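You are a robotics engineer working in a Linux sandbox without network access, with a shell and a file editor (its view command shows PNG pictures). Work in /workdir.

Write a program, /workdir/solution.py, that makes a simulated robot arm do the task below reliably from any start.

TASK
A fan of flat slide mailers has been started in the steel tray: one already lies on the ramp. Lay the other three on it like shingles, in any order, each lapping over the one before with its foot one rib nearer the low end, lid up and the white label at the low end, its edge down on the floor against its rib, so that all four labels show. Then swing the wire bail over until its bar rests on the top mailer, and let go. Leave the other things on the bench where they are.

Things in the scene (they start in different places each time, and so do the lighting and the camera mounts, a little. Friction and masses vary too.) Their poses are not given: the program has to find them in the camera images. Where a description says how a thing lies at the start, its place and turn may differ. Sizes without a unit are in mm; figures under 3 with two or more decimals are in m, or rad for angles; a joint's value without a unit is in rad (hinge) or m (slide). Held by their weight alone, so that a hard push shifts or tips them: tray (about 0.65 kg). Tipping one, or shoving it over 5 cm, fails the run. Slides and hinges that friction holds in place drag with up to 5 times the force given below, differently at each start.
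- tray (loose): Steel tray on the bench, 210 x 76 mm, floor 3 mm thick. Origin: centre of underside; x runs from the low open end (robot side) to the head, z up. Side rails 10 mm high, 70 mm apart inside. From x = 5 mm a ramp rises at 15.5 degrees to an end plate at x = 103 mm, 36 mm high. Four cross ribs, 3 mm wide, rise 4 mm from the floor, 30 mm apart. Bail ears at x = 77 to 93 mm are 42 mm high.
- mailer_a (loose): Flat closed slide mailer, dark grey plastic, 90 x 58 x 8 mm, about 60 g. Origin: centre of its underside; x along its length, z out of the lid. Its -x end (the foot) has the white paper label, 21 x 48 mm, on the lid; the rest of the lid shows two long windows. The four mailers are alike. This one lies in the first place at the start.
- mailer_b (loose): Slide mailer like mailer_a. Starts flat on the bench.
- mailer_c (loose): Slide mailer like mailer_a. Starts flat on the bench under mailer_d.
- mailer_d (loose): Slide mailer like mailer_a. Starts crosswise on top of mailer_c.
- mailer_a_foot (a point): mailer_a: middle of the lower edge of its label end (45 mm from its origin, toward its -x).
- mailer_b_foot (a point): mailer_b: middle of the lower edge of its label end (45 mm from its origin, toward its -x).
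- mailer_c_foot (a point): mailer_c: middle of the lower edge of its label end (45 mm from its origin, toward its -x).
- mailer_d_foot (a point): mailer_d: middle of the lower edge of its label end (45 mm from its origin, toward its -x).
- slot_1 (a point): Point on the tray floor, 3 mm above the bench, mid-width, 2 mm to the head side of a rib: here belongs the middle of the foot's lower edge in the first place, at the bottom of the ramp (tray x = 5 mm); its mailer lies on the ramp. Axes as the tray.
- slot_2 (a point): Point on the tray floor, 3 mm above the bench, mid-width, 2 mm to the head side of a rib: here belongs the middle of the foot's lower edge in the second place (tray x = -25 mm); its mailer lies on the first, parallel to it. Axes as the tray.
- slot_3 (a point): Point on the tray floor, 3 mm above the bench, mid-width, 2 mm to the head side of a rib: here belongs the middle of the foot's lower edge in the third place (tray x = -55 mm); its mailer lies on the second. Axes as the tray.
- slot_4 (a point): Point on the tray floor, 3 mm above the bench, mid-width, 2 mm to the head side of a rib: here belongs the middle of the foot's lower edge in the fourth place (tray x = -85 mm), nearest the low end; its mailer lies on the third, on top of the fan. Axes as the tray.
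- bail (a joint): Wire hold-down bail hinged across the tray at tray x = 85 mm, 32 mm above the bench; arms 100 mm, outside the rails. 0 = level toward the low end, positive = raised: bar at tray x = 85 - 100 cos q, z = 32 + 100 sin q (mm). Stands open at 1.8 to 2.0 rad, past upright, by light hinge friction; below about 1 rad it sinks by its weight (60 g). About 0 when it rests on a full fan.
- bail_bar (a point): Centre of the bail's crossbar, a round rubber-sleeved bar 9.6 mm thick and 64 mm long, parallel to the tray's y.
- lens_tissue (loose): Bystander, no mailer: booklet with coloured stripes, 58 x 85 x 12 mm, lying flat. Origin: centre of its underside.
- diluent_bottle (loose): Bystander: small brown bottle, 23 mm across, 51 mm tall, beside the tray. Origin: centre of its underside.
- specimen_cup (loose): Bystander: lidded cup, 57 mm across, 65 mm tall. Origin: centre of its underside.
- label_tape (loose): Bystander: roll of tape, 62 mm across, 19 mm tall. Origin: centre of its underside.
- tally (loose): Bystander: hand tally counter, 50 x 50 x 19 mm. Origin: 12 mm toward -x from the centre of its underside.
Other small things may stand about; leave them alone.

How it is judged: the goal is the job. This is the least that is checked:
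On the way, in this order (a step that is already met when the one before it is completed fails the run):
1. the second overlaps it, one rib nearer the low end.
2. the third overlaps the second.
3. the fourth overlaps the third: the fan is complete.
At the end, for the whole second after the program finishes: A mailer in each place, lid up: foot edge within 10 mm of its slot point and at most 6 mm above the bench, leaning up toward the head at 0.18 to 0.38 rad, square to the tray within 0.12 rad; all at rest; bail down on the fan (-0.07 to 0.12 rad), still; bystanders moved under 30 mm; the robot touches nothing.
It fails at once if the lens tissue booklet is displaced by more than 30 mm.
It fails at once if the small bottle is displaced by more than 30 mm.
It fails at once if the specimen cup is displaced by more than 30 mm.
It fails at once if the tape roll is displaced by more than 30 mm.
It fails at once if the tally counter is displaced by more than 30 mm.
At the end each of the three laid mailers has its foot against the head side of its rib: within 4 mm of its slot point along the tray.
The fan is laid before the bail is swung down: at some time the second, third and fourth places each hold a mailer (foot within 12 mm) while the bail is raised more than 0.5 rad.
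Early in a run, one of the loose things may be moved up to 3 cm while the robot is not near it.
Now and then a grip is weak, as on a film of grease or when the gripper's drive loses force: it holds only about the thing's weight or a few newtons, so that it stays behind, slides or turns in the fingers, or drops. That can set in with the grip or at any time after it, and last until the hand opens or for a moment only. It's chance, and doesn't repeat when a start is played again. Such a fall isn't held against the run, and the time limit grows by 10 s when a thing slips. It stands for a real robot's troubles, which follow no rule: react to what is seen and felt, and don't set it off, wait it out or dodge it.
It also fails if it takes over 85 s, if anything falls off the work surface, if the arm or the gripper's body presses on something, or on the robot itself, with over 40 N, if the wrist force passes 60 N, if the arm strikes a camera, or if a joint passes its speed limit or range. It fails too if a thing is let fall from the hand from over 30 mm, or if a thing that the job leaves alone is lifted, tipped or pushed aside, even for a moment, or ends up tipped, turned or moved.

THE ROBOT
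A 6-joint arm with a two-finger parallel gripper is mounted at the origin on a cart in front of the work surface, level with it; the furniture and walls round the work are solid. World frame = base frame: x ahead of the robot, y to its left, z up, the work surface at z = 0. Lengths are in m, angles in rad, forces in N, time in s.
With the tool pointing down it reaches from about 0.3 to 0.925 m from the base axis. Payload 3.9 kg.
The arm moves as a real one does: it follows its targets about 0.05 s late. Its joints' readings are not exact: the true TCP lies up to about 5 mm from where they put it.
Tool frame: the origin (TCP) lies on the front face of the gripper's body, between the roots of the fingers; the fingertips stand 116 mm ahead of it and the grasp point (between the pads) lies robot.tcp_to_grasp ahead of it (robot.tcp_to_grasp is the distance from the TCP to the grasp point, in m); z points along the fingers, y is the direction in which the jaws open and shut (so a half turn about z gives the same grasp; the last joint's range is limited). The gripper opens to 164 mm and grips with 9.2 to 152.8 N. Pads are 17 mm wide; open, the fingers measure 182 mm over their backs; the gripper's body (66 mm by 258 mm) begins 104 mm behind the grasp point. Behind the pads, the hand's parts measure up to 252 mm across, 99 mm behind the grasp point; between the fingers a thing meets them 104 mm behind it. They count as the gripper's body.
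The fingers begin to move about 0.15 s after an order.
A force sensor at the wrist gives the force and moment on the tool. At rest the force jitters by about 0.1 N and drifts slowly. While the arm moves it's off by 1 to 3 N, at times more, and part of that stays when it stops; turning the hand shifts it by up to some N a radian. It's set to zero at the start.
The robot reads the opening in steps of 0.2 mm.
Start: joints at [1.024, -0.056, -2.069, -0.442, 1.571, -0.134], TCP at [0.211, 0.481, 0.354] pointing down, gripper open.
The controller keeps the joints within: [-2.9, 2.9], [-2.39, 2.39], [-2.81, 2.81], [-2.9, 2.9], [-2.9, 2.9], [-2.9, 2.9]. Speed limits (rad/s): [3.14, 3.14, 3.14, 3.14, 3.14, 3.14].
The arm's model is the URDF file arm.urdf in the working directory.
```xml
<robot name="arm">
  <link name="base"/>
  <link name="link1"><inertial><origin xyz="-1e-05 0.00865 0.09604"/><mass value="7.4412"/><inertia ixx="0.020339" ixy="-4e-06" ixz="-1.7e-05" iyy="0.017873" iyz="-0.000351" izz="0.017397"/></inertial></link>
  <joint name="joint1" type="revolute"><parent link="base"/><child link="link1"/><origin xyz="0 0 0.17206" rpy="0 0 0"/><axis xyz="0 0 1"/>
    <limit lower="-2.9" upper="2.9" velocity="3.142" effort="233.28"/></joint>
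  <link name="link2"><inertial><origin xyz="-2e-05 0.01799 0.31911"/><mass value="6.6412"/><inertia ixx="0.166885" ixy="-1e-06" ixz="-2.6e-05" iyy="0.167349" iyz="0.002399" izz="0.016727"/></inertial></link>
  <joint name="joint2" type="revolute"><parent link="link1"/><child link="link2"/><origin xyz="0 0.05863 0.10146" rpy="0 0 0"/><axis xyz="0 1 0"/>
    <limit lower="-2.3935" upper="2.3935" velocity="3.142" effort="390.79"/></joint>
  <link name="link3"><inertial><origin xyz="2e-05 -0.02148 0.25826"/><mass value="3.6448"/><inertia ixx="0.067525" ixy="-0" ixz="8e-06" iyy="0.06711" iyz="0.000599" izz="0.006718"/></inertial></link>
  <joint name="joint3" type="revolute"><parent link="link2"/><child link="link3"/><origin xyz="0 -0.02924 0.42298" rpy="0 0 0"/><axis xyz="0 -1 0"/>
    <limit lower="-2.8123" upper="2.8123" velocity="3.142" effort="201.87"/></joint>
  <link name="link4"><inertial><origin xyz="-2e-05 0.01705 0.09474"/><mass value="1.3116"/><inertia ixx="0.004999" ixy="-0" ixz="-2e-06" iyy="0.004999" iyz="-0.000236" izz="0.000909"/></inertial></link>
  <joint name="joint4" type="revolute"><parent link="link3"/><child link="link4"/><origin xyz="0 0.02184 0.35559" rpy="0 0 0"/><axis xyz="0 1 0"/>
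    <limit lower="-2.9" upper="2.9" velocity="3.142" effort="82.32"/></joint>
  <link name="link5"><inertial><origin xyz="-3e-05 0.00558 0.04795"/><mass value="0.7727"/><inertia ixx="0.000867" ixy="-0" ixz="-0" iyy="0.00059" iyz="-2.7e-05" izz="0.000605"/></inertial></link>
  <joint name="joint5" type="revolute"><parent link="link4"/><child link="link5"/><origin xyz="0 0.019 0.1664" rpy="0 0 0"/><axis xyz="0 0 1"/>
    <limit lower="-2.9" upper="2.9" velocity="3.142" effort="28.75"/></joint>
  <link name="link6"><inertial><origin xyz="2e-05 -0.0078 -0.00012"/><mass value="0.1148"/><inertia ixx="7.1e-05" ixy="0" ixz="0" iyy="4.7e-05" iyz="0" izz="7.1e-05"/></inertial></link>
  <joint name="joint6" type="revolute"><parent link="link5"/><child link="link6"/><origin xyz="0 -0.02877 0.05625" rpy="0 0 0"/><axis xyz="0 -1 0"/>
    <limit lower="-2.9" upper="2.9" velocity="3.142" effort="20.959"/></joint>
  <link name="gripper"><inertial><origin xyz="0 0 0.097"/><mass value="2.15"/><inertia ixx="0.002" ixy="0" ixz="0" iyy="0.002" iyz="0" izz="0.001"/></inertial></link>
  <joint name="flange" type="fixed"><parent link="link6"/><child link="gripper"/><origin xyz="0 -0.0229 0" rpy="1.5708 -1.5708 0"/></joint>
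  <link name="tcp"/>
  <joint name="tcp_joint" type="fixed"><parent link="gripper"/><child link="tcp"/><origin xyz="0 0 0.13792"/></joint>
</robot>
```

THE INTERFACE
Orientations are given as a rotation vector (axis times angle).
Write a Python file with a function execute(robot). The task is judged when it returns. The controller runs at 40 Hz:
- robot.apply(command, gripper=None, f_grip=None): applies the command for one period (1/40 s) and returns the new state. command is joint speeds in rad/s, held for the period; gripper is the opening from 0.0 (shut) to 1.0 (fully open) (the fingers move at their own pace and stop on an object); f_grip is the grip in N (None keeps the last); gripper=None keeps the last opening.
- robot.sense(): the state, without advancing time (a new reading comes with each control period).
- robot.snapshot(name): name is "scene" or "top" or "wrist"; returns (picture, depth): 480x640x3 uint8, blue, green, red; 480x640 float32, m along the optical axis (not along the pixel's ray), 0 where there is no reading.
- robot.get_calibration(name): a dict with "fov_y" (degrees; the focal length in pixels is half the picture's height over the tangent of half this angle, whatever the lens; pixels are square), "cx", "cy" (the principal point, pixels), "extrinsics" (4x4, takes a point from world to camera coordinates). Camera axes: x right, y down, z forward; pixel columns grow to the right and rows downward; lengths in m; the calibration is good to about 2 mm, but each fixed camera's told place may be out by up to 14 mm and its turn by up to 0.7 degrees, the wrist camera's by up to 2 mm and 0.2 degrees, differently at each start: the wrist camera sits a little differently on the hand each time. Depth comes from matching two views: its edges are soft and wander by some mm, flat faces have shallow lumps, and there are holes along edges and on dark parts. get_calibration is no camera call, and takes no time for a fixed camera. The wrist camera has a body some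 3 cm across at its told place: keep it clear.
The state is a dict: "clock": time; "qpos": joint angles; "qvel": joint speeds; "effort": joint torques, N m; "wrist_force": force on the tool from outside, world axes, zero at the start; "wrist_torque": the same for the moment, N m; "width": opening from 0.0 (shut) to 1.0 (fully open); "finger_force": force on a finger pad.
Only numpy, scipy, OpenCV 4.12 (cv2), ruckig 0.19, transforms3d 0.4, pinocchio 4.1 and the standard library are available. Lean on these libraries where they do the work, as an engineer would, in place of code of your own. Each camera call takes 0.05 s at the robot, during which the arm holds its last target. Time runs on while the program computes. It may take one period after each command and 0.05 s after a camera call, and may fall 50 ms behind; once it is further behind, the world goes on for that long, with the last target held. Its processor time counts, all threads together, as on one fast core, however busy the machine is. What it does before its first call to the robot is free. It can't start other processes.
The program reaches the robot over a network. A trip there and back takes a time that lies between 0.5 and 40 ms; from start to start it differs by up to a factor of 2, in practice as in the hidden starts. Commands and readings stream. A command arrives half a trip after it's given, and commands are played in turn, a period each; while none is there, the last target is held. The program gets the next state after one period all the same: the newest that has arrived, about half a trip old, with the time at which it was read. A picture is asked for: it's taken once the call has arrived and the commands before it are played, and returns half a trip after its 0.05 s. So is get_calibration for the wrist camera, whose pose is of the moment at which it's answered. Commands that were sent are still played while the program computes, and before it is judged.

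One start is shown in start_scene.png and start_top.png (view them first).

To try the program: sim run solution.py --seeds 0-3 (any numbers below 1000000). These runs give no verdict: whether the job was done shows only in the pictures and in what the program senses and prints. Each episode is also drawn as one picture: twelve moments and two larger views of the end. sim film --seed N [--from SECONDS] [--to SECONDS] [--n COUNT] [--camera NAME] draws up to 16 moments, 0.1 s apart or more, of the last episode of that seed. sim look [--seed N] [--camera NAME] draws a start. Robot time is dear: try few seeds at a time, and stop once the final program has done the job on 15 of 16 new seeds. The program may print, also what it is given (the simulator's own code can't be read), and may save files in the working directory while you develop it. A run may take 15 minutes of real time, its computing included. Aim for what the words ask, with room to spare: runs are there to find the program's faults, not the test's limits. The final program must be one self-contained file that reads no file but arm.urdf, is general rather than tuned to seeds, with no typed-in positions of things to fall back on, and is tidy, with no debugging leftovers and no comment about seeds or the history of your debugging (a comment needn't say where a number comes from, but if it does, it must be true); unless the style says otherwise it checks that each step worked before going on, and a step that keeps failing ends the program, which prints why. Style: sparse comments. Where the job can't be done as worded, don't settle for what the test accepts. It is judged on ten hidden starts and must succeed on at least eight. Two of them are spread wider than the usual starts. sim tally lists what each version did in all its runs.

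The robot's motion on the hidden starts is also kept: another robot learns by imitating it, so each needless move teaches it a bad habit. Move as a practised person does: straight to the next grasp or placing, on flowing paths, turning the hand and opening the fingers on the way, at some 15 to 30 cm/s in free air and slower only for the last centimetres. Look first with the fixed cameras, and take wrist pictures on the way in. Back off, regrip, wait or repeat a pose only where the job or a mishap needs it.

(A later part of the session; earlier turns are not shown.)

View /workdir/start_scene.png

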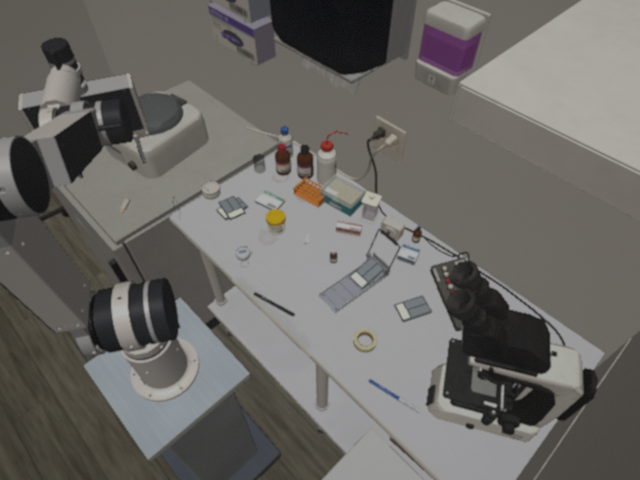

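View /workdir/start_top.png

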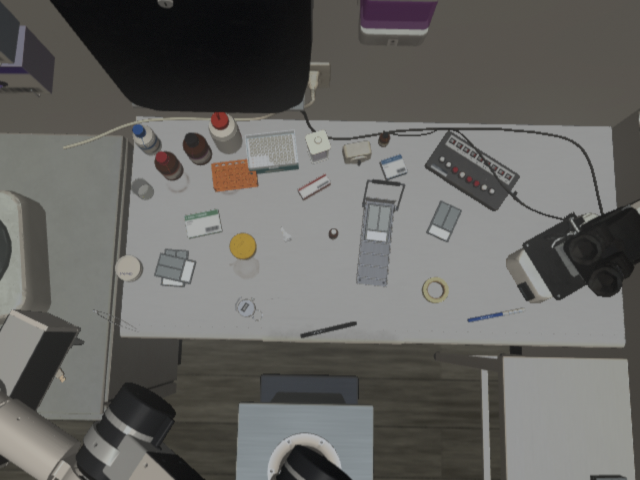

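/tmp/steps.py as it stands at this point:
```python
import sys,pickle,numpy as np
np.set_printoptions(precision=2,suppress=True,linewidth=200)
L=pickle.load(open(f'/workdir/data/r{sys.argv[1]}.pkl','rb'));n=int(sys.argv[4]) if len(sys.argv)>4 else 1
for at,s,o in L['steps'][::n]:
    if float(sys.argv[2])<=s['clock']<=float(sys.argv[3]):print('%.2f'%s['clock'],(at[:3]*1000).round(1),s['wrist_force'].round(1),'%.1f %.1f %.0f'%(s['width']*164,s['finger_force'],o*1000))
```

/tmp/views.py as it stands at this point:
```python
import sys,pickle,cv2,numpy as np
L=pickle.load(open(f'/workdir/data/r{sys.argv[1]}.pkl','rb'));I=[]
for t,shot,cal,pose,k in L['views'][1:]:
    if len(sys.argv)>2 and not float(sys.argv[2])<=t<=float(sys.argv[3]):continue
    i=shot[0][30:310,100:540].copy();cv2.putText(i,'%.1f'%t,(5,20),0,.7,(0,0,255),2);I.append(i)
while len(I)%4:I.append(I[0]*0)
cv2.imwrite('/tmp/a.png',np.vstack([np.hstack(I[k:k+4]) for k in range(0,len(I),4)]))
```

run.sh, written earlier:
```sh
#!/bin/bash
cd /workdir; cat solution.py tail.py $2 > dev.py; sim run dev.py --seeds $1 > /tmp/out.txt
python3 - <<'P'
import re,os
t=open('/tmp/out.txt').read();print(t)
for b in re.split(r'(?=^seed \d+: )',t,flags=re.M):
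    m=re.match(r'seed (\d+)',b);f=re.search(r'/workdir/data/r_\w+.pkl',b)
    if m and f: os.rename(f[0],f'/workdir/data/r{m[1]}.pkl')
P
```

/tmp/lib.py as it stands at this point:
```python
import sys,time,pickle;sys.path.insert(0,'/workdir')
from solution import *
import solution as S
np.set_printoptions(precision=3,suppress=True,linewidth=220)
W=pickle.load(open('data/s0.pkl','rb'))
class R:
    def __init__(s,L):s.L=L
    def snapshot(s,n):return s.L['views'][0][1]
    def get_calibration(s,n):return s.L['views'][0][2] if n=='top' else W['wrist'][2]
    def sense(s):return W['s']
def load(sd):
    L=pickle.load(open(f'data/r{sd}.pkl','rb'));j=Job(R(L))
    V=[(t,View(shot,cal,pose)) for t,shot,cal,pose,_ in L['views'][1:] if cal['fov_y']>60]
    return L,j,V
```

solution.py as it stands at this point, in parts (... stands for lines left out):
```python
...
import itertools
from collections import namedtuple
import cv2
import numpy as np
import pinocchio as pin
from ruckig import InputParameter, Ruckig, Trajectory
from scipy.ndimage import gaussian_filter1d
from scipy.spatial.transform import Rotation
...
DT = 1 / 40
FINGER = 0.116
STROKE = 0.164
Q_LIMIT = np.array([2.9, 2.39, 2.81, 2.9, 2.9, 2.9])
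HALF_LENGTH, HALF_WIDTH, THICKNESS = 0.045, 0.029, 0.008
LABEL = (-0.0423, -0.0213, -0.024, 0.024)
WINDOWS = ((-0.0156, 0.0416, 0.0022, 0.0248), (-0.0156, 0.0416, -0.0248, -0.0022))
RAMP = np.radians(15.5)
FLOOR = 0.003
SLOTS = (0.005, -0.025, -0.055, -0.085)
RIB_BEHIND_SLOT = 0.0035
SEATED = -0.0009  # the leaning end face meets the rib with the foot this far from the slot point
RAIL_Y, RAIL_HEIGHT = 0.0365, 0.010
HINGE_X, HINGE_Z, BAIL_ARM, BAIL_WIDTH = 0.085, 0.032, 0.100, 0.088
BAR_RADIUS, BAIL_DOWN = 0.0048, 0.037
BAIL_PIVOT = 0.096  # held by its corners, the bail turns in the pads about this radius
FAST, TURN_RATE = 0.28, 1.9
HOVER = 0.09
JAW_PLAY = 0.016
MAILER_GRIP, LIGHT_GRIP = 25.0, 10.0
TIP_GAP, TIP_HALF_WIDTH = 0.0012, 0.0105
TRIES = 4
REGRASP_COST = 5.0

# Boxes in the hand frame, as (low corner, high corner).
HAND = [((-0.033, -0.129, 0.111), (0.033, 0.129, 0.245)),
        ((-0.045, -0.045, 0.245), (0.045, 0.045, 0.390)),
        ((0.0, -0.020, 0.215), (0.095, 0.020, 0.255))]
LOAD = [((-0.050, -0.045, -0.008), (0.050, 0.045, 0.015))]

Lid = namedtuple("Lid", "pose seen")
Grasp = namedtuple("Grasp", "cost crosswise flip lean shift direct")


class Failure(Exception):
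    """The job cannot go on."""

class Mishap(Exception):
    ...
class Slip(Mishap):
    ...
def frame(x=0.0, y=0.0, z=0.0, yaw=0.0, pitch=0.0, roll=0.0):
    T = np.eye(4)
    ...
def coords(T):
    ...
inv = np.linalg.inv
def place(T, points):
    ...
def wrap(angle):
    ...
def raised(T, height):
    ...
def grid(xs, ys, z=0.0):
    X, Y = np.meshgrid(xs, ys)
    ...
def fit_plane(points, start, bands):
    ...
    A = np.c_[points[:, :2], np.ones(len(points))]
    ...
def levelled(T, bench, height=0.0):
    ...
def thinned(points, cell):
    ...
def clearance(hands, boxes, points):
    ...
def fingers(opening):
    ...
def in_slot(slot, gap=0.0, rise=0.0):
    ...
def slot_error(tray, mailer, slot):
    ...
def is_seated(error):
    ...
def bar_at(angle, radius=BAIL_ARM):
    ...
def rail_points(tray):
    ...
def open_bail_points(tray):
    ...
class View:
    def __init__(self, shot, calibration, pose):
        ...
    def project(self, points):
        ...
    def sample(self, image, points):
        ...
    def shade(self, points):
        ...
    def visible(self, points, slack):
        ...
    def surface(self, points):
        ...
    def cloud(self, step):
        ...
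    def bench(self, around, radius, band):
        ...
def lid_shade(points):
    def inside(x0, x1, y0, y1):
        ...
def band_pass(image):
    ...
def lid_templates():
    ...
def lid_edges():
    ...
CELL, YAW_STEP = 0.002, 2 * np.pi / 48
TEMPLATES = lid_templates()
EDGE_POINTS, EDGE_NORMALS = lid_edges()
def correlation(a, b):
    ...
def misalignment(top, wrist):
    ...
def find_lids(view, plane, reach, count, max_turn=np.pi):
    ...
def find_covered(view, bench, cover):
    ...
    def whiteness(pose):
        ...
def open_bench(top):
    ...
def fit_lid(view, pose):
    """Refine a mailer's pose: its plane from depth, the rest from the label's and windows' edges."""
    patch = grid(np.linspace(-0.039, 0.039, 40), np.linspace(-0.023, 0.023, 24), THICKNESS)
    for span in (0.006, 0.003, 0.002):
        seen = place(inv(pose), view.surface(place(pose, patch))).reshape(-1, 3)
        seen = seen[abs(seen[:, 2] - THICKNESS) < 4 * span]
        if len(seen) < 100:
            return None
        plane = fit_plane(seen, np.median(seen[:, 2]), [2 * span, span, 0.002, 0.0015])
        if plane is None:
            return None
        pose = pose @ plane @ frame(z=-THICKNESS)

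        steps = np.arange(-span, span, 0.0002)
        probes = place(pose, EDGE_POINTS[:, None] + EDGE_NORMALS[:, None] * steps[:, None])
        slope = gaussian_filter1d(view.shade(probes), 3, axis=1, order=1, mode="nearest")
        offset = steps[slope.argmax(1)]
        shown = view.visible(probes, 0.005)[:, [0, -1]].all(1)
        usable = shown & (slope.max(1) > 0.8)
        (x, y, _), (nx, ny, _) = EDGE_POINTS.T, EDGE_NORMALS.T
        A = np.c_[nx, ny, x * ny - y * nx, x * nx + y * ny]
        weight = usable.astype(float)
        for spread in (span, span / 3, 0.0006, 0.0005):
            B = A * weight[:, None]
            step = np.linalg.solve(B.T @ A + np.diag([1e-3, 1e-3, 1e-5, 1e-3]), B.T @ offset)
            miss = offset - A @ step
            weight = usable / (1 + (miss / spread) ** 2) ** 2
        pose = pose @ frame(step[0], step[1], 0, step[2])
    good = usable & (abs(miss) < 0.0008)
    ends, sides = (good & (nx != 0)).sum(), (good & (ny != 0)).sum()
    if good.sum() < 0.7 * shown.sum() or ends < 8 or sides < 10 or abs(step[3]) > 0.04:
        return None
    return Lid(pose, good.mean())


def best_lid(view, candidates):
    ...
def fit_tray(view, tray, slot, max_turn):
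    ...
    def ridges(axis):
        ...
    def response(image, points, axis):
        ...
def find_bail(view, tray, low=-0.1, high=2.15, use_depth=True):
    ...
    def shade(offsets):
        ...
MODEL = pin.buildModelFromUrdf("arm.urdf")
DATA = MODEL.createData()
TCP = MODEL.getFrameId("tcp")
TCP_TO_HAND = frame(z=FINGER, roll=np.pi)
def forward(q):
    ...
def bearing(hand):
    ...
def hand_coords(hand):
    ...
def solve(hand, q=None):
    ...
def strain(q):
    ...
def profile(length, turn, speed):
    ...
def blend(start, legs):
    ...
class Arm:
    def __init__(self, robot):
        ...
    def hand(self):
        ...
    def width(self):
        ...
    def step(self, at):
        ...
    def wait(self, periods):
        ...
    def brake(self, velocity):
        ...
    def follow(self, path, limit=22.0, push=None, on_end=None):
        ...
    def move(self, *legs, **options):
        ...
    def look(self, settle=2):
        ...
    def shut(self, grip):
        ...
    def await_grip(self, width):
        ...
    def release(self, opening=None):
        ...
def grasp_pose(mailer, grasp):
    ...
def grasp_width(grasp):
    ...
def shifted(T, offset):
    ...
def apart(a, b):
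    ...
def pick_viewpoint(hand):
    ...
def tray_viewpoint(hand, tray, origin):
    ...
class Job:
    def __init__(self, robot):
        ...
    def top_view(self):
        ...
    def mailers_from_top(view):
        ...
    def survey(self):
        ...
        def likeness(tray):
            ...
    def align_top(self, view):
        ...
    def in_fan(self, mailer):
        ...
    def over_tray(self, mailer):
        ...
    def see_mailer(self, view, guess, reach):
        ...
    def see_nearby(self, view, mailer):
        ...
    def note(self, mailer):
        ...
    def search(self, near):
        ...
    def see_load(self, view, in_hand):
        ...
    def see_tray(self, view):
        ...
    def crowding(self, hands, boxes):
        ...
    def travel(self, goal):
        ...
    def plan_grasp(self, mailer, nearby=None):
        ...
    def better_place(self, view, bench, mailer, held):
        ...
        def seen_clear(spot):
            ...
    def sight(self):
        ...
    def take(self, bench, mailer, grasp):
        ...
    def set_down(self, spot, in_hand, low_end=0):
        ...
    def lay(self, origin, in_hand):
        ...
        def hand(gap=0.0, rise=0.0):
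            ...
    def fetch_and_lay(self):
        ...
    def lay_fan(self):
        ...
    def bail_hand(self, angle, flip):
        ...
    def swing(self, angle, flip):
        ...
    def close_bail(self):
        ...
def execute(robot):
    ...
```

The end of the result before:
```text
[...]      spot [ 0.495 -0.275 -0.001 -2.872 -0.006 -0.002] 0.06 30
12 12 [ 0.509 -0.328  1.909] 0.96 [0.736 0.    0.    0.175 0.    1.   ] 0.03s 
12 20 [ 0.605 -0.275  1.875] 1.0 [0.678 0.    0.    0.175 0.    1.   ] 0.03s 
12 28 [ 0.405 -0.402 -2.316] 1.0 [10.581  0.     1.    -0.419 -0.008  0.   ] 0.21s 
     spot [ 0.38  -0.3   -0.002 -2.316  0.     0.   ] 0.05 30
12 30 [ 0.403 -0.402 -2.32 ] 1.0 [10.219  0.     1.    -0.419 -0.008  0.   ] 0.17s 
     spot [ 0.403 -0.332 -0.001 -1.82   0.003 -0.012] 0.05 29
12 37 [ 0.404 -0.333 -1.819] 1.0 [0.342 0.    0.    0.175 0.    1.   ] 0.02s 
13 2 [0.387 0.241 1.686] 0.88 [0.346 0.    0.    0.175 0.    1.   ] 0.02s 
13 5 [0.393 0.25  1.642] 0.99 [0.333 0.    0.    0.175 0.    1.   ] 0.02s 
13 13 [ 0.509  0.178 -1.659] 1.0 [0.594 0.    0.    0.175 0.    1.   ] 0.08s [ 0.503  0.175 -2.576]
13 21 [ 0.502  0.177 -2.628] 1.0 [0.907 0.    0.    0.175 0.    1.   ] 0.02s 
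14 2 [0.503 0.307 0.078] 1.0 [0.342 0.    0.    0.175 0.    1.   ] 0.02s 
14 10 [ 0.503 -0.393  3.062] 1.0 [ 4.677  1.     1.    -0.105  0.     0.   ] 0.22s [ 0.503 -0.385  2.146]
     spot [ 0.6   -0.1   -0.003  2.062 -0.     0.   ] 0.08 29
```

```bash
cd /workdir; cat > inject.py <<'E'
_e2 = execute
class Faulty:
    def __init__(s, r):
        s.r = r; s.n = 0; s.left = 0; s.grips = 0; s.was = False; s.done = set()
        s.rng = np.random.default_rng(int(r.get_calibration('top')['extrinsics'][0, 3] * 1e7) % 100000)
        s.t1 = s.rng.integers(25, 55); s.z = s.rng.uniform(.03, .095); s.t3 = s.rng.integers(6, 35)
    def __getattr__(s, n): return getattr(s.r, n)
    def apply(s, c, gripper=None, f_grip=None):
        a = _A[0]; j = _J[0] if _J else None
        held = bool(a.held_width); s.n = s.n + 1 if held else 0
        if held and j:
            k = None
            if j.laid == 1 and s.n == s.t1: k = 1
            if j.laid == 2 and s.n > 40 and j.over_tray(a.hand) and a.at[2] < s.z: k = 2
            if j.laid == 4 and s.n == s.t3: k = 3
            if k and k not in s.done: s.done.add(k); s.left = 4; s.w = a.held_width + .005; P('INJECT', k, a.at[:3])
        if s.left: s.left -= 1; gripper = s.w / STROKE
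        return s.r.apply(c, gripper=gripper, f_grip=f_grip)
def execute(robot): _e2(Faulty(robot))
E
./run.sh 14; ./run.sh 15-18 inject.py
```

```text
seed 14: ran (37.88 s, 1.22 s of it while the program computed)
  peaks (forces smoothed over 0.04 s; joint_speed as a share of its limit): {'wrist_N': 10.04, 'joint_speed': 0.66}
  printed:
      2.1 sight [ 0.5022  0.3068 -0.0019  0.0769  0.0039 -0.0024] h 0.11 [0.33 0.   0.   0.17 0.   1.  ] shift [ 0.01  -0.026]
      3.8 grip 57.2 25.0
      6.3 tray True [ 0.4442 -0.2204 -0.0034  0.1116  0.0061  0.0048] [0.19, -0.309, 0.243, -0.023, 0.006, -0.001]
      6.3 load [0.572, -0.119, 0.432, 0.001, 0.0, 0.0]
      8.6 laid [-0.502, -0.304, 0.824, -0.002, 0.004, 0.001]
     10.3 sight [ 0.5027 -0.3933  0.0057  3.062  -0.011  -0.0041] h 8.11 [ 4.68  1.    1.   -0.1   0.    0.  ] shift [ 0.01  -0.026]
     10.3 beneath [ 0.5032 -0.3852  2.1457]
     10.3 spot [ 0.5599 -0.06   -0.0024  2.062  -0.      0.    ]
     11.9 grip 89.4 25.0
     17.6 sight [ 0.5612 -0.0595 -0.0028  2.0612 -0.0012  0.0081] h 0.07 [0.77 0.   1.   0.17 0.   1.  ] shift [ 0.01  -0.026]
     19.2 grip 57.2 25.0
     21.2 tray True [ 0.4453 -0.221  -0.003   0.1086  0.0128  0.0006] [0.713, 0.06, 0.191, -0.003, -0.003, -0.002]
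     21.2 load [1.567, -0.402, 0.306, 0.0, -0.0, -0.0]
     22.4   guard True limit 7.0 left mm [ 0.   0.  -1.2] dF [-4.3  2.4 12.9]
     23.2 laid [0.842, -0.477, 0.257, -0.01, 0.001, -0.003]
     25.2 sight [ 0.5053 -0.3841 -0.0033  2.1427 -0.0063  0.0044] h 0.18 [0.95 0.   1.   0.17 0.   1.  ] shift [ 0.01  -0.026]
     26.8 grip 57.5 25.0
     28.8 tray True [ 0.445  -0.2186 -0.003   0.1069  0.0114  0.0029] [0.166, -1.858, 0.082, -0.01, -0.004, -0.0]
     28.8 load [0.824, 0.103, 0.267, 0.002, -0.0, -0.0]
     31.1 laid [0.482, -0.07, -0.151, -0.008, -0.003, -0.002]
     32.6 bail [1.2052 1.91  ]
     33.5 grip 87.6 10.0
     36.4 bail [0.9788 0.044 ]
    done: the fan is laid and the bail is down
     36.4 fan [None, None, [-1.647, -0.589, 0.159, 0.027]]
     36.4 /workdir/data/r_06217c8e.pkl
seed 14 drawn, picture: /workdir/pics/film_31_14.png
1 run

seed 15: ran (11.02 s, 1.09 s of it while the program computed)
  peaks (forces smoothed over 0.04 s; joint_speed as a share of its limit): {'wrist_N': 3.23, 'joint_speed': 0.42}
  printed:
      2.1 sight [ 0.3918  0.3486  0.0072 -0.6094  0.0036 -0.0053] h 8.27 [0.4  0.   0.   0.17 0.   1.  ] shift [-0.002 -0.002]
      2.1 beneath [ 0.3906  0.347  -1.9183]
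      3.7 grip 57.0 25.0
      4.8 INJECT 1 [0.4355 0.2226 0.1174]
    place 2: the grip slipped
    stopped: no mailer is to be seen lid up on the bench
      9.4 fan [None, None, None]
      9.4 /workdir/data/r_05e0908b.pkl
seed 16: ran (15.3 s, 1.69 s of it while the program computed)
  peaks (forces smoothed over 0.04 s; joint_speed as a share of its limit): {'wrist_N': 26.65, 'joint_speed': 0.23}
  printed:
      2.2 sight [0.4727 0.2964 0.0027 0.9978 0.0083 0.0007] h 0.06 [0.12 0.   0.   0.17 0.   1.  ] shift [ 0.014 -0.004]
    place 2: the fingers did not close on it
      5.3 sight [0.4554 0.3078 0.0024 1.0586 0.0084 0.0012] h -0.03 [0.13 0.   0.   0.17 0.   1.  ] shift [ 0.014 -0.004]
    place 2: the fingers did not close on it
      8.5 sight [0.4369 0.3187 0.0023 1.1238 0.0085 0.0024] h -0.05 [0.14 0.   0.   0.17 0.   1.  ] shift [ 0.014 -0.002]
    place 2: the fingers did not close on it
     11.8 sight [0.4163 0.329  0.0023 1.1936 0.0083 0.0033] h -0.06 [0.15 0.   0.   0.17 0.   1.  ] shift [ 0.014 -0.004]
    place 2: the fingers did not close on it
    stopped: place 2 could not be filled
     14.0 fan [None, None, None]
     14.0 /workdir/data/r_06257b7d.pkl
seed 17: ran (10.6 s, 0.92 s of it while the program computed)
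  peaks (forces smoothed over 0.04 s; joint_speed as a share of its limit): {'wrist_N': 3.7, 'joint_speed': 0.34}
  printed:
      1.8 sight [ 0.3552  0.3161 -0.0004  1.796   0.0049  0.0064] h 0.09 [0.29 0.   0.   0.17 0.   1.  ] shift [ 0.004 -0.012]
      3.4 grip 57.0 25.0
      4.5 INJECT 1 [0.4186 0.193  0.1223]
    place 2: the grip slipped
    stopped: no mailer is to be seen lid up on the bench
      9.0 fan [None, None, None]
      9.0 /workdir/data/r_0545fb6f.pkl
seed 18: ran (54.05 s, 2.07 s of it while the program computed)
  peaks (forces smoothed over 0.04 s; joint_speed as a share of its limit): {'wrist_N': 24.76, 'joint_speed': 0.6}
  printed:
      2.1 sight [ 0.4907  0.3143  0.0091 -0.5401  0.0014 -0.0061] h 7.93 [0.34 0.   0.   0.17 0.   1.  ] shift [-0.004 -0.01 ]
      2.1 beneath [ 0.4897  0.3125 -1.7182]
      3.9 grip 55.5 25.0
      5.2 INJECT 1 [0.5155 0.1122 0.1385]
    place 2: the grip slipped
      6.4 search [ 0.5221  0.0411  0.001  -0.5561  0.0062 -0.0032]
      7.2 sight [ 0.5238  0.0404  0.001  -0.5572  0.0037 -0.0062] h 0.1 [4.16 0.   0.   0.05 0.02 1.  ] shift [-0.006 -0.008]
      9.1 grip 56.8 25.0
     10.6 tray True [ 0.543  -0.17    0.0001 -0.2631  0.0089 -0.0024] [-1.001, 0.0, -0.239, 0.0, 0.0, -0.002]
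     10.6 load [-1.283, -0.866, -0.801, -0.004, 0.0, 0.0]
     13.3 laid [-1.034, 0.63, -0.822, 0.005, -0.001, 0.005]
     17.4 sight [ 0.4577 -0.2323  0.001   2.7886 -0.008   0.0009] h 0.15 [4.55 1.   0.   0.05 0.   0.  ] shift [-0.006 -0.008]
     17.4 spot [ 0.4577 -0.2673  0.0008 -2.9946 -0.0074 -0.003 ]
     18.9 grip 88.6 25.0
     23.4 sight [ 0.4592 -0.2682  0.0003 -2.9936 -0.0092 -0.0037] h 0.11 [0.75 0.   0.   0.17 0.   1.  ] shift [-0.006 -0.008]
     24.9 grip 55.8 25.0
     27.2 tray True [ 0.5416 -0.1696  0.0001 -0.2631  0.0082  0.0008] [-0.483, 1.199, -0.375, 0.004, -0.004, -0.0]
     27.2 load [-0.974, 1.233, -0.616, 0.003, -0.0, 0.0]
     28.1 INJECT 2 [ 0.5321 -0.1674  0.0371]
    place 3: the grip slipped
     29.5 sight [ 0.5291 -0.1662  0.0149 -0.2613 -0.2639 -0.0019] h 14.64 [0.02 0.   0.   0.17 0.   1.  ] shift [-0.006 -0.008]
     31.8 sight [ 0.4907  0.3126  0.0006 -1.77   -0.0081 -0.003 ] h -0.05 [0.74 0.   0.   0.17 0.   1.  ] shift [-0.006 -0.008]
    place 4: the fingers did not close on it
     34.3   guard True limit 22.0 left mm [ 0.4 -0.1 87.1] dF [ -2.8   0.2 -22.8]
    place 4: the hand met something on its way
     35.2 sight [ 0.4709  0.3162  0.0004 -1.7965 -0.0088 -0.0033] h 0.02 [0.75 0.   0.   0.17 0.   1.  ] shift [-0.006 -0.008]
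     36.7 grip 55.3 25.0
    place 4: the grip slipped
     37.9 sight [ 0.4829  0.3136  0.0004 -1.784  -0.0084 -0.0033] h 0.06 [0.73 0.   0.   0.17 0.   1.  ] shift [-0.006 -0.008]
     39.4 grip 55.5 25.0
     41.7 tray True [ 0.5419 -0.1702 -0.     -0.2626  0.0079 -0.0019] [-0.323, 0.515, 0.047, 0.002, 0.003, -0.006]
     41.7 load [-0.082, -0.42, -0.141, -0.003, 0.0, 0.0]
     44.2 laid [-0.28, -0.074, -0.779, 0.002, -0.0, 0.003]
     45.7 bail [1.3862 1.988 ]
     46.7 grip 87.6 10.0
     47.2 INJECT 3 [ 0.6102 -0.1882  0.1202]
    bail: the grip slipped
     48.9 bail [1.3359 1.214 ]
     50.0 grip 87.4 10.0
     52.6 bail [1.5615 0.044 ]
    done: the fan is laid and the bail is down
     52.6 fan [None, None, [-0.126, -0.222, -0.653, 0.0]]
     52.6 /workdir/data/r_059a01ca.pkl
seed 15 drawn, picture: /workdir/pics/film_35_15.png
seed 16 drawn, picture: /workdir/pics/film_35_16.png
seed 17 drawn, picture: /workdir/pics/film_35_17.png
seed 18 drawn, picture: /workdir/pics/film_35_18.png
4 run
```

```bash
cd /workdir; python3 /tmp/steps.py 16 3.2 4.7 2; python3 /tmp/steps.py 18 32.9 34.4 2; for s in 15 17 16; do python3 /tmp/views.py $s 1 8.6; cp /tmp/a.png /tmp/a$s.png; done; python3 -c "
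import cv2,numpy as np,pickle
T=[[v for v in pickle.load(open(f'data/r{s}.pkl','rb'))['views'] if v[2]['fov_y']<60][1][1][0][100:380,100:540] for s in (15,17)]
T=np.hstack([cv2.resize(t,None,fx=2,fy=2) for t in T])
cv2.imwrite('/tmp/a.png',np.vstack([cv2.imread(f'/tmp/a{s}.png') for s in (15,17,16)]+[T]))"
```

View /tmp/a.png

```text
3.20 [472.7 296.4  19.7] [-1.4 -0.5  0.7] 73.9 0.0 74
3.25 [472.7 296.4  16.2] [-1.3 -0.1 -1.8] 73.9 0.0 74
3.30 [472.7 296.4  14.3] [-0.2 -0.1 -2.3] 73.9 0.0 74
3.35 [472.7 296.4  12.7] [-0.6 -0.  -0.2] 73.9 0.0 74
3.40 [472.7 296.4  11. ] [-0.6 -0.2  0.7] 73.9 0.0 74
3.45 [472.7 296.4   9.4] [-0.  -0.2  0.9] 73.9 0.0 74
3.50 [472.7 296.4   7.7] [-0.7 -0.8  0.5] 73.9 0.0 74
3.55 [472.7 296.4   6.2] [ 0.1 -0.1  0.1] 73.9 0.0 0
3.60 [472.7 296.4   5.7] [-0.1 -0.5 -0.1] 73.9 0.0 0
3.65 [472.7 296.4   5.7] [-0.4 -0.5 -0.6] 73.9 0.0 0
3.70 [472.7 296.4   5.7] [-0.  -0.3  0.3] 71.7 0.0 0
3.75 [472.7 296.4   5.7] [ 0.1 -0.2  0.4] 66.0 0.0 0
3.80 [472.7 296.4   5.7] [ 0.1 -0.4  0.4] 59.0 0.0 0
3.85 [472.7 296.4   5.7] [-3.9 -1.6 14.3] 52.5 19.5 0
3.90 [472.7 296.4   5.7] [-4.2  0.7 22.9] 45.3 11.2 74
3.95 [472.7 296.4   5.7] [-2.2 -0.4 22.1] 37.3 10.8 74
4.00 [472.7 296.4   5.7] [-4.3  2.3 22.5] 29.9 11.3 74
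4.05 [472.7 296.4   5.7] [ 3.7 -0.2 15. ] 25.4 7.7 74
4.10 [472.7 296.4   5.7] [ 2.9 -2.3 13.9] 29.9 7.2 74
4.15 [472.7 296.4   5.7] [ 2.7 -2.4 14.2] 36.3 7.2 74
4.20 [472.7 296.4   5.7] [ 2.4 -2.4 13.3] 43.3 6.7 74
4.25 [472.7 296.4   5.7] [ 2.6 -2.3 13.8] 50.8 7.0 74
4.30 [472.7 296.4   5.7] [ 2.6 -2.4 14.5] 58.0 7.3 74
4.35 [472.7 296.4   5.7] [ 2.9 -2.4 15.3] 65.5 7.7 74
4.40 [472.7 296.4   5.7] [ 2.9 -2.4 15.8] 70.9 8.0 74
4.45 [472.7 296.4   6.3] [ 3.1 -2.5 15.6] 72.9 7.9 74
4.50 [472.7 296.4   8.5] [ 2.1 -0.6  6.2] 73.7 3.1 74
4.55 [472.7 296.4  13.3] [ 0.3 -0.2 -1.8] 73.9 0.0 74
4.60 [472.7 296.4  21. ] [-1.  -2.1 -3.9] 73.9 0.0 74
4.65 [472.7 296.4  31. ] [-1.5 -0.5 -2.9] 73.9 0.0 74
4.70 [472.7 296.4  42.4] [-0.9 -0.5 -1.1] 73.9 0.0 74
32.92 [490.4 312.7   8.2] [ 0.4 -0.5  0.2] 73.9 0.0 74
32.98 [490.4 312.7   6.5] [0.8 0.2 0. ] 73.9 0.0 74
33.02 [490.4 312.7   4.9] [ 0.2 -1.3  0.7] 73.9 0.0 0
33.08 [490.4 312.7   3.9] [ 0.9 -0.7 -0.4] 73.9 0.0 0
33.12 [490.4 312.7   3.7] [ 0.6 -0.1 -1.1] 73.9 0.0 0
33.17 [490.4 312.7   3.7] [ 0.5 -0.1 -0.3] 73.4 0.0 0
33.23 [490.4 312.7   3.7] [ 0.8 -0.2  0.1] 68.9 0.0 0
33.27 [490.4 312.7   3.7] [ 0.6 -0.3  0.3] 62.5 0.0 0
33.33 [490.4 312.7   3.7] [ 0.6 -0.4  0.2] 56.0 25.6 0
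33.38 [490.4 312.7   3.7] [ 0.5 -1.2  4.4] 54.3 34.0 0
33.42 [490.4 312.7   3.7] [-1.1  0.3 17.8] 53.0 30.1 0
33.48 [490.4 312.7   3.7] [-3.5  0.1 23.4] 42.8 25.4 0
33.52 [490.4 312.7   3.7] [ 3.3 -1.4 22.2] 30.6 11.3 74
33.58 [490.4 312.7   3.7] [-4.2  0.2 24.2] 20.2 12.3 74
33.62 [490.4 312.7   3.7] [-3.3 -0.1 23.7] 11.7 11.8 74
33.67 [490.4 312.7   3.7] [ 4.6 -0.2 18.3] 12.7 9.3 74
33.73 [490.4 312.7   3.7] [ 4.  -0.8 18.9] 18.4 9.5 74
33.77 [490.4 312.7   3.7] [ 4.1 -0.8 19.2] 25.1 9.6 74
33.83 [490.4 312.7   3.7] [ 4.1 -0.9 19.6] 32.4 9.7 74
33.88 [490.4 312.7   3.7] [ 4.  -0.9 19.4] 39.8 9.6 74
33.92 [490.4 312.7   3.7] [ 3.9 -0.9 18.4] 47.3 9.1 74
33.98 [490.4 312.7   3.7] [ 3.9 -1.  19.5] 54.8 9.6 74
34.02 [490.4 312.7   3.7] [ 4.1 -0.9 20.5] 62.2 10.1 74
34.08 [490.4 312.7   3.7] [ 4.1 -1.  21.1] 69.2 10.5 74
34.12 [490.4 312.7   3.9] [ 4.3 -1.  21.5] 72.2 10.6 74
34.17 [490.4 312.7   5.2] [ 3.5 -0.3 14.3] 73.4 7.1 74
34.23 [490.4 312.7   8.7] [ 2.2 -0.2  0.9] 73.7 1.0 74
34.27 [490.4 312.7   6.6] [ 0.3 -1.8 -3.9] 73.9 0.0 74
34.33 [490.4 312.7   6.7] [ 0.6 -0.3 -0.5] 73.9 0.0 74
34.38 [490.4 312.7   8. ] [-0.1 -0.6 -2.3] 73.9 0.0 74
```

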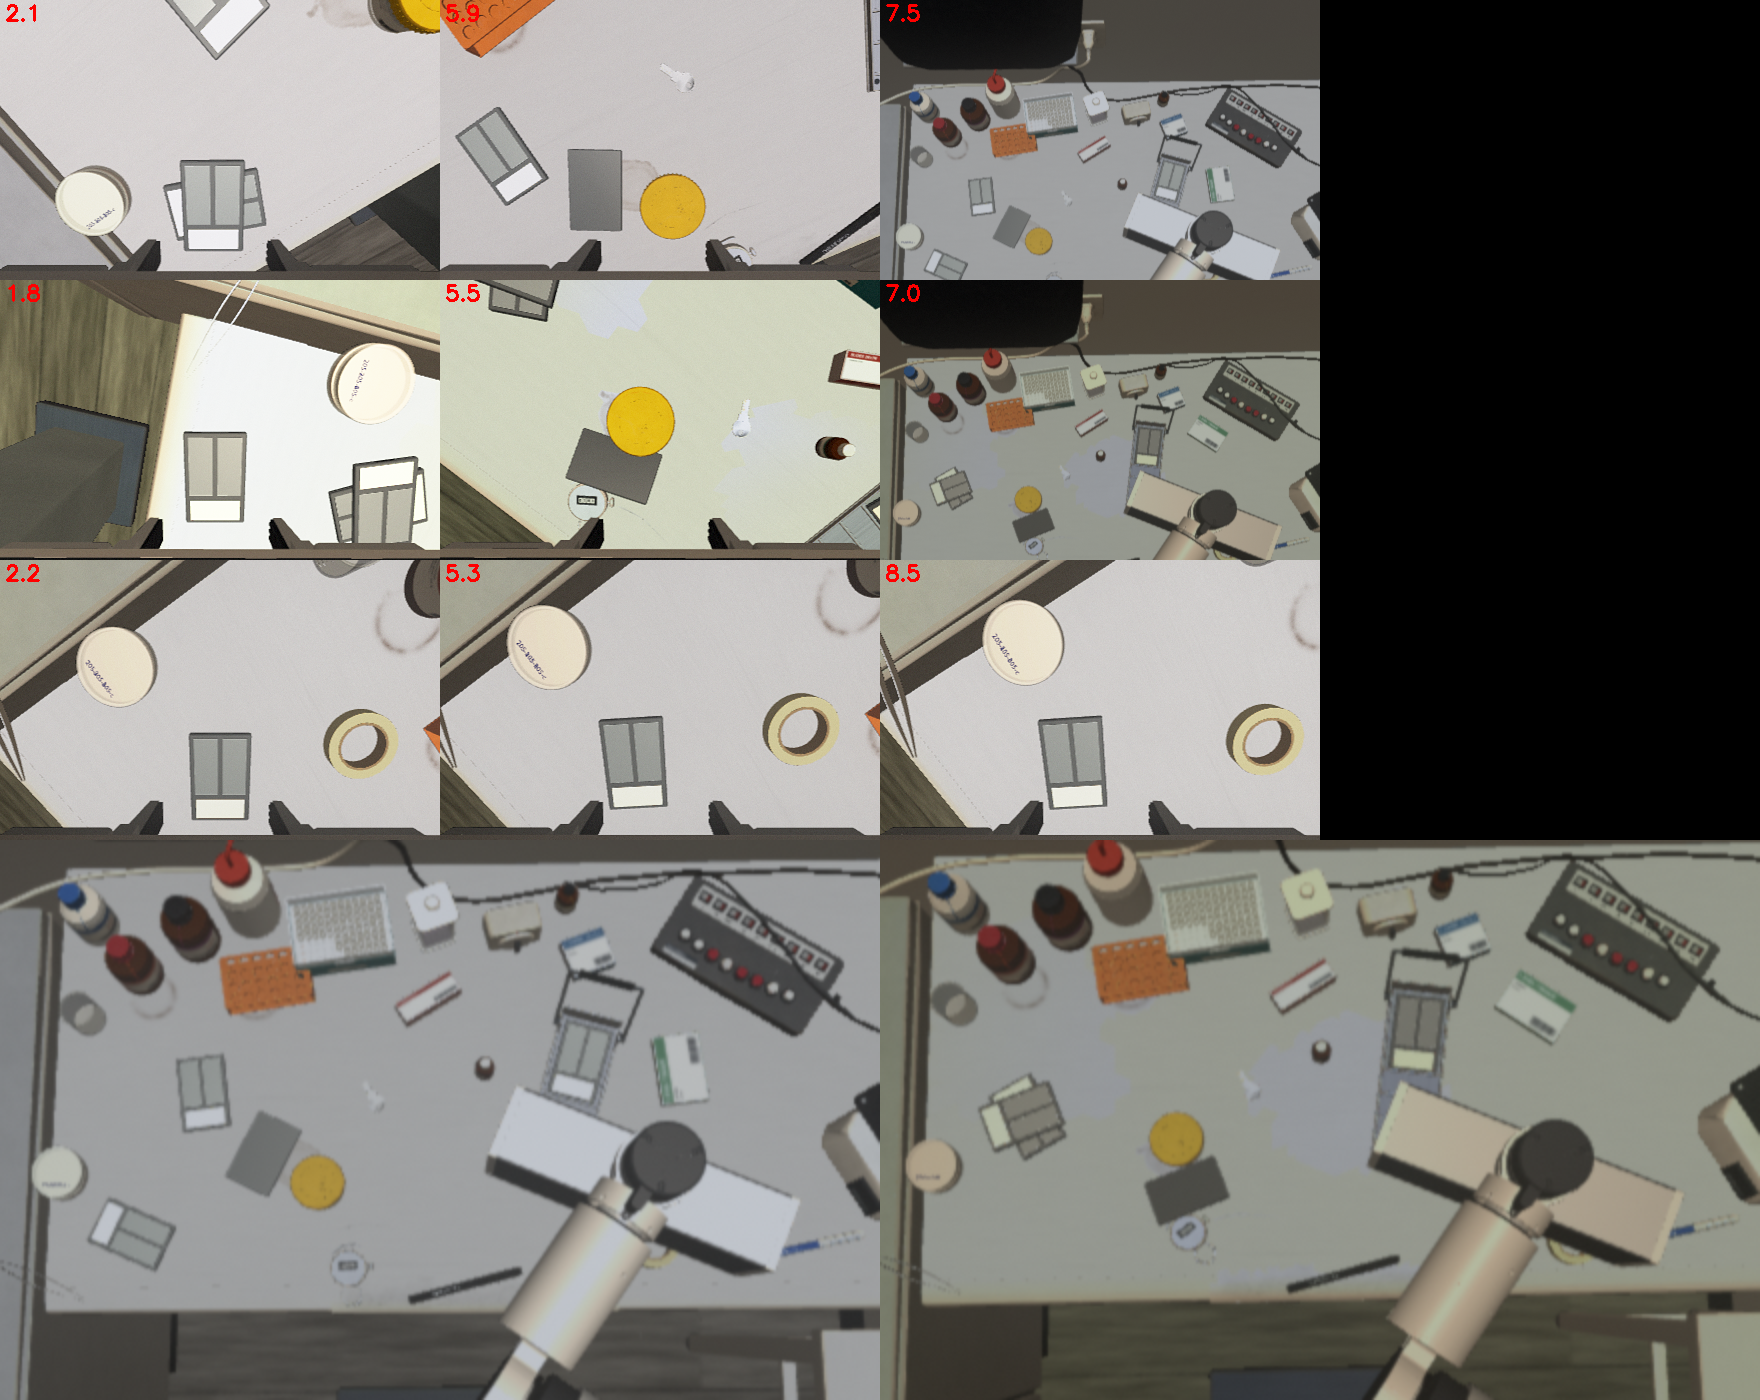

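```bash
cd /workdir; cat > /tmp/t7.py <<'E'
import sys;sys.path.insert(0,'/workdir')
src=open('solution.py').read().replace('"pose seen"','"pose seen scale"').replace("Lid(pose, good.mean())","Lid(pose, good.mean(),step[3])")
exec(src);import pickle
np.set_printoptions(precision=2,suppress=True,linewidth=220)
touch={3:-1.3,5:-1.8,6:.2,7:-2.2,8:-1.5}
for sd in range(19):
    L=pickle.load(open(f'data/r{sd}.pkl','rb'));T=np.array([s['clock'] for _,s,_ in L['steps']]);sc=[];fd=[];bd=[];bz=[]
    for t,shot,cal,pose,_ in L['views'][1:]:
        if cal['fov_y']<60 or t<1:continue
        at,st,o=L['steps'][np.argmin(abs(T-t))]
        if o==0 or not .07<at[2]<.115 or o>.1:continue
        v=View(shot,cal,pose);l=best_lid(v,find_lids(v,frame(*at[:2],.012),(.056,.056),3))
        if l and l.seen>.8:sc.append(l.scale*100);bz.append(v.bench(l.pose[:2,3],.14,.0015)[2,3]*1000)
        d=shot[1];bd.append(np.median(d[330:400,250:390][d[330:400,250:390]>0])*1000)
    w=[s['width']*164 for _,s,o in L['steps'] if s['finger_force']>24 and s['width']<.4]
    print(sd,'scale%',np.array(sc),'benchz',np.array(bz),'body',np.array(bd[:2]),'touch',touch.get(sd),'w',round(np.median(w),1) if w else None)
E
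python3 /tmp/t7.py; python3 -c "
import pickle,cv2,numpy as np
I=[]
for s in (16,18,6,4):
    v=[v for v in pickle.load(open(f'data/r{s}.pkl','rb'))['views'] if v[0]>1][0][1]
    a=v[0][255:315,215:425];d=v[1][255:315,215:425];c=cv2.applyColorMap(np.clip((d-.12)/.22*255,0,255).astype('u1'),cv2.COLORMAP_TURBO);c[d==0]=0
    I.append(cv2.resize(np.hstack([(255*(a/255)**.5).astype('u1'),c]),None,fx=4.5,fy=4.5,interpolation=0))
cv2.imwrite('/tmp/a.png',np.vstack(I))"
```

View /tmp/a.png

```text
0 scale% [-0.74 -0.93 -0.8 ] benchz [-1.99 -1.84 -1.68] body [79.73 79.11] touch None w 57.5
1 scale% [-1.35 -1.53 -1.24] benchz [-0.67 -1.34 -0.52] body [79.4  79.36] touch None w 56.8
2 scale% [-1.19 -1.22 -1.22] benchz [-1.12 -1.01  0.01] body [80.47 80.77] touch None w 56.8
3 scale% [-0.84 -0.87 -0.41] benchz [-0.96 -1.25  0.01] body [77.81 76.95] touch -1.3 w 56.8
4 scale% [-0.41 -0.87 -0.61 -0.4  -0.61] benchz [-4.35 -4.4  -4.05 -4.29 -4.13] body [76.99 76.85] touch None w 57.5
5 scale% [-1.46 -1.65 -1.57] benchz [-0.23 -0.12 -0.87] body [74.68 74.38] touch -1.8 w 56.5
6 scale% [-0.4  -0.71 -0.39] benchz [-1.59 -2.07 -1.37] body [78.69 77.95] touch 0.2 w 57.0
7 scale% [-1.18 -1.7  -1.23] benchz [-0.85  0.41 -0.43] body [77.74 77.59] touch -2.2 w 56.0
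8 scale% [-1.31 -1.19] benchz [-0.86 -0.13] body [78.78 78.43] touch -1.5 w 56.5
9 scale% [-0.65 -0.5  -1.11] benchz [-2.02 -2.04 -2.68] body [77.98 77.84] touch None w 57.2
10 scale% [-0.9  -0.65 -0.28] benchz [-4.03 -4.95 -4.67] body [79.79 80.16] touch None w 57.5
11 scale% [-0.93 -1.23 -1.02 -1.5 ] benchz [-1.1  -0.88 -1.06 -1.52] body [80.52 80.43] touch None w 57.0
12 scale% [-0.5  -0.78 -0.04 -0.6 ] benchz [-1.9  -1.76 -1.2  -1.48] body [77.18 77.23] touch None w 57.0
13 scale% [-0.56 -1.1  -1.05 -1.21] benchz [-0.32 -0.47 -1.13 -1.43] body [77.93 78.56] touch None w 56.8
14 scale% [-1.32 -1.05 -1.16] benchz [-1.98 -2.88 -3.44] body [80.02 79.88] touch None w 57.2
15 scale% [-0.87] benchz [-1.08] body [77.67] touch None w 57.0
16 scale% [-1.81 -1.62 -1.64 -1.6 ] benchz [2.61 2.39 2.39 2.34] body [78.86 78.36] touch None w 52.3
17 scale% [-1.47] benchz [-0.44] body [76.32] touch None w 57.0
18 scale% [-1.6   0.55 -1.5  -1.38 -1.23 -1.37 -1.49 -1.2 ] benchz [1.19 0.93 0.18 0.23 0.28 0.67 0.42 0.32] body [79.67 80.01] touch None w 55.5
```

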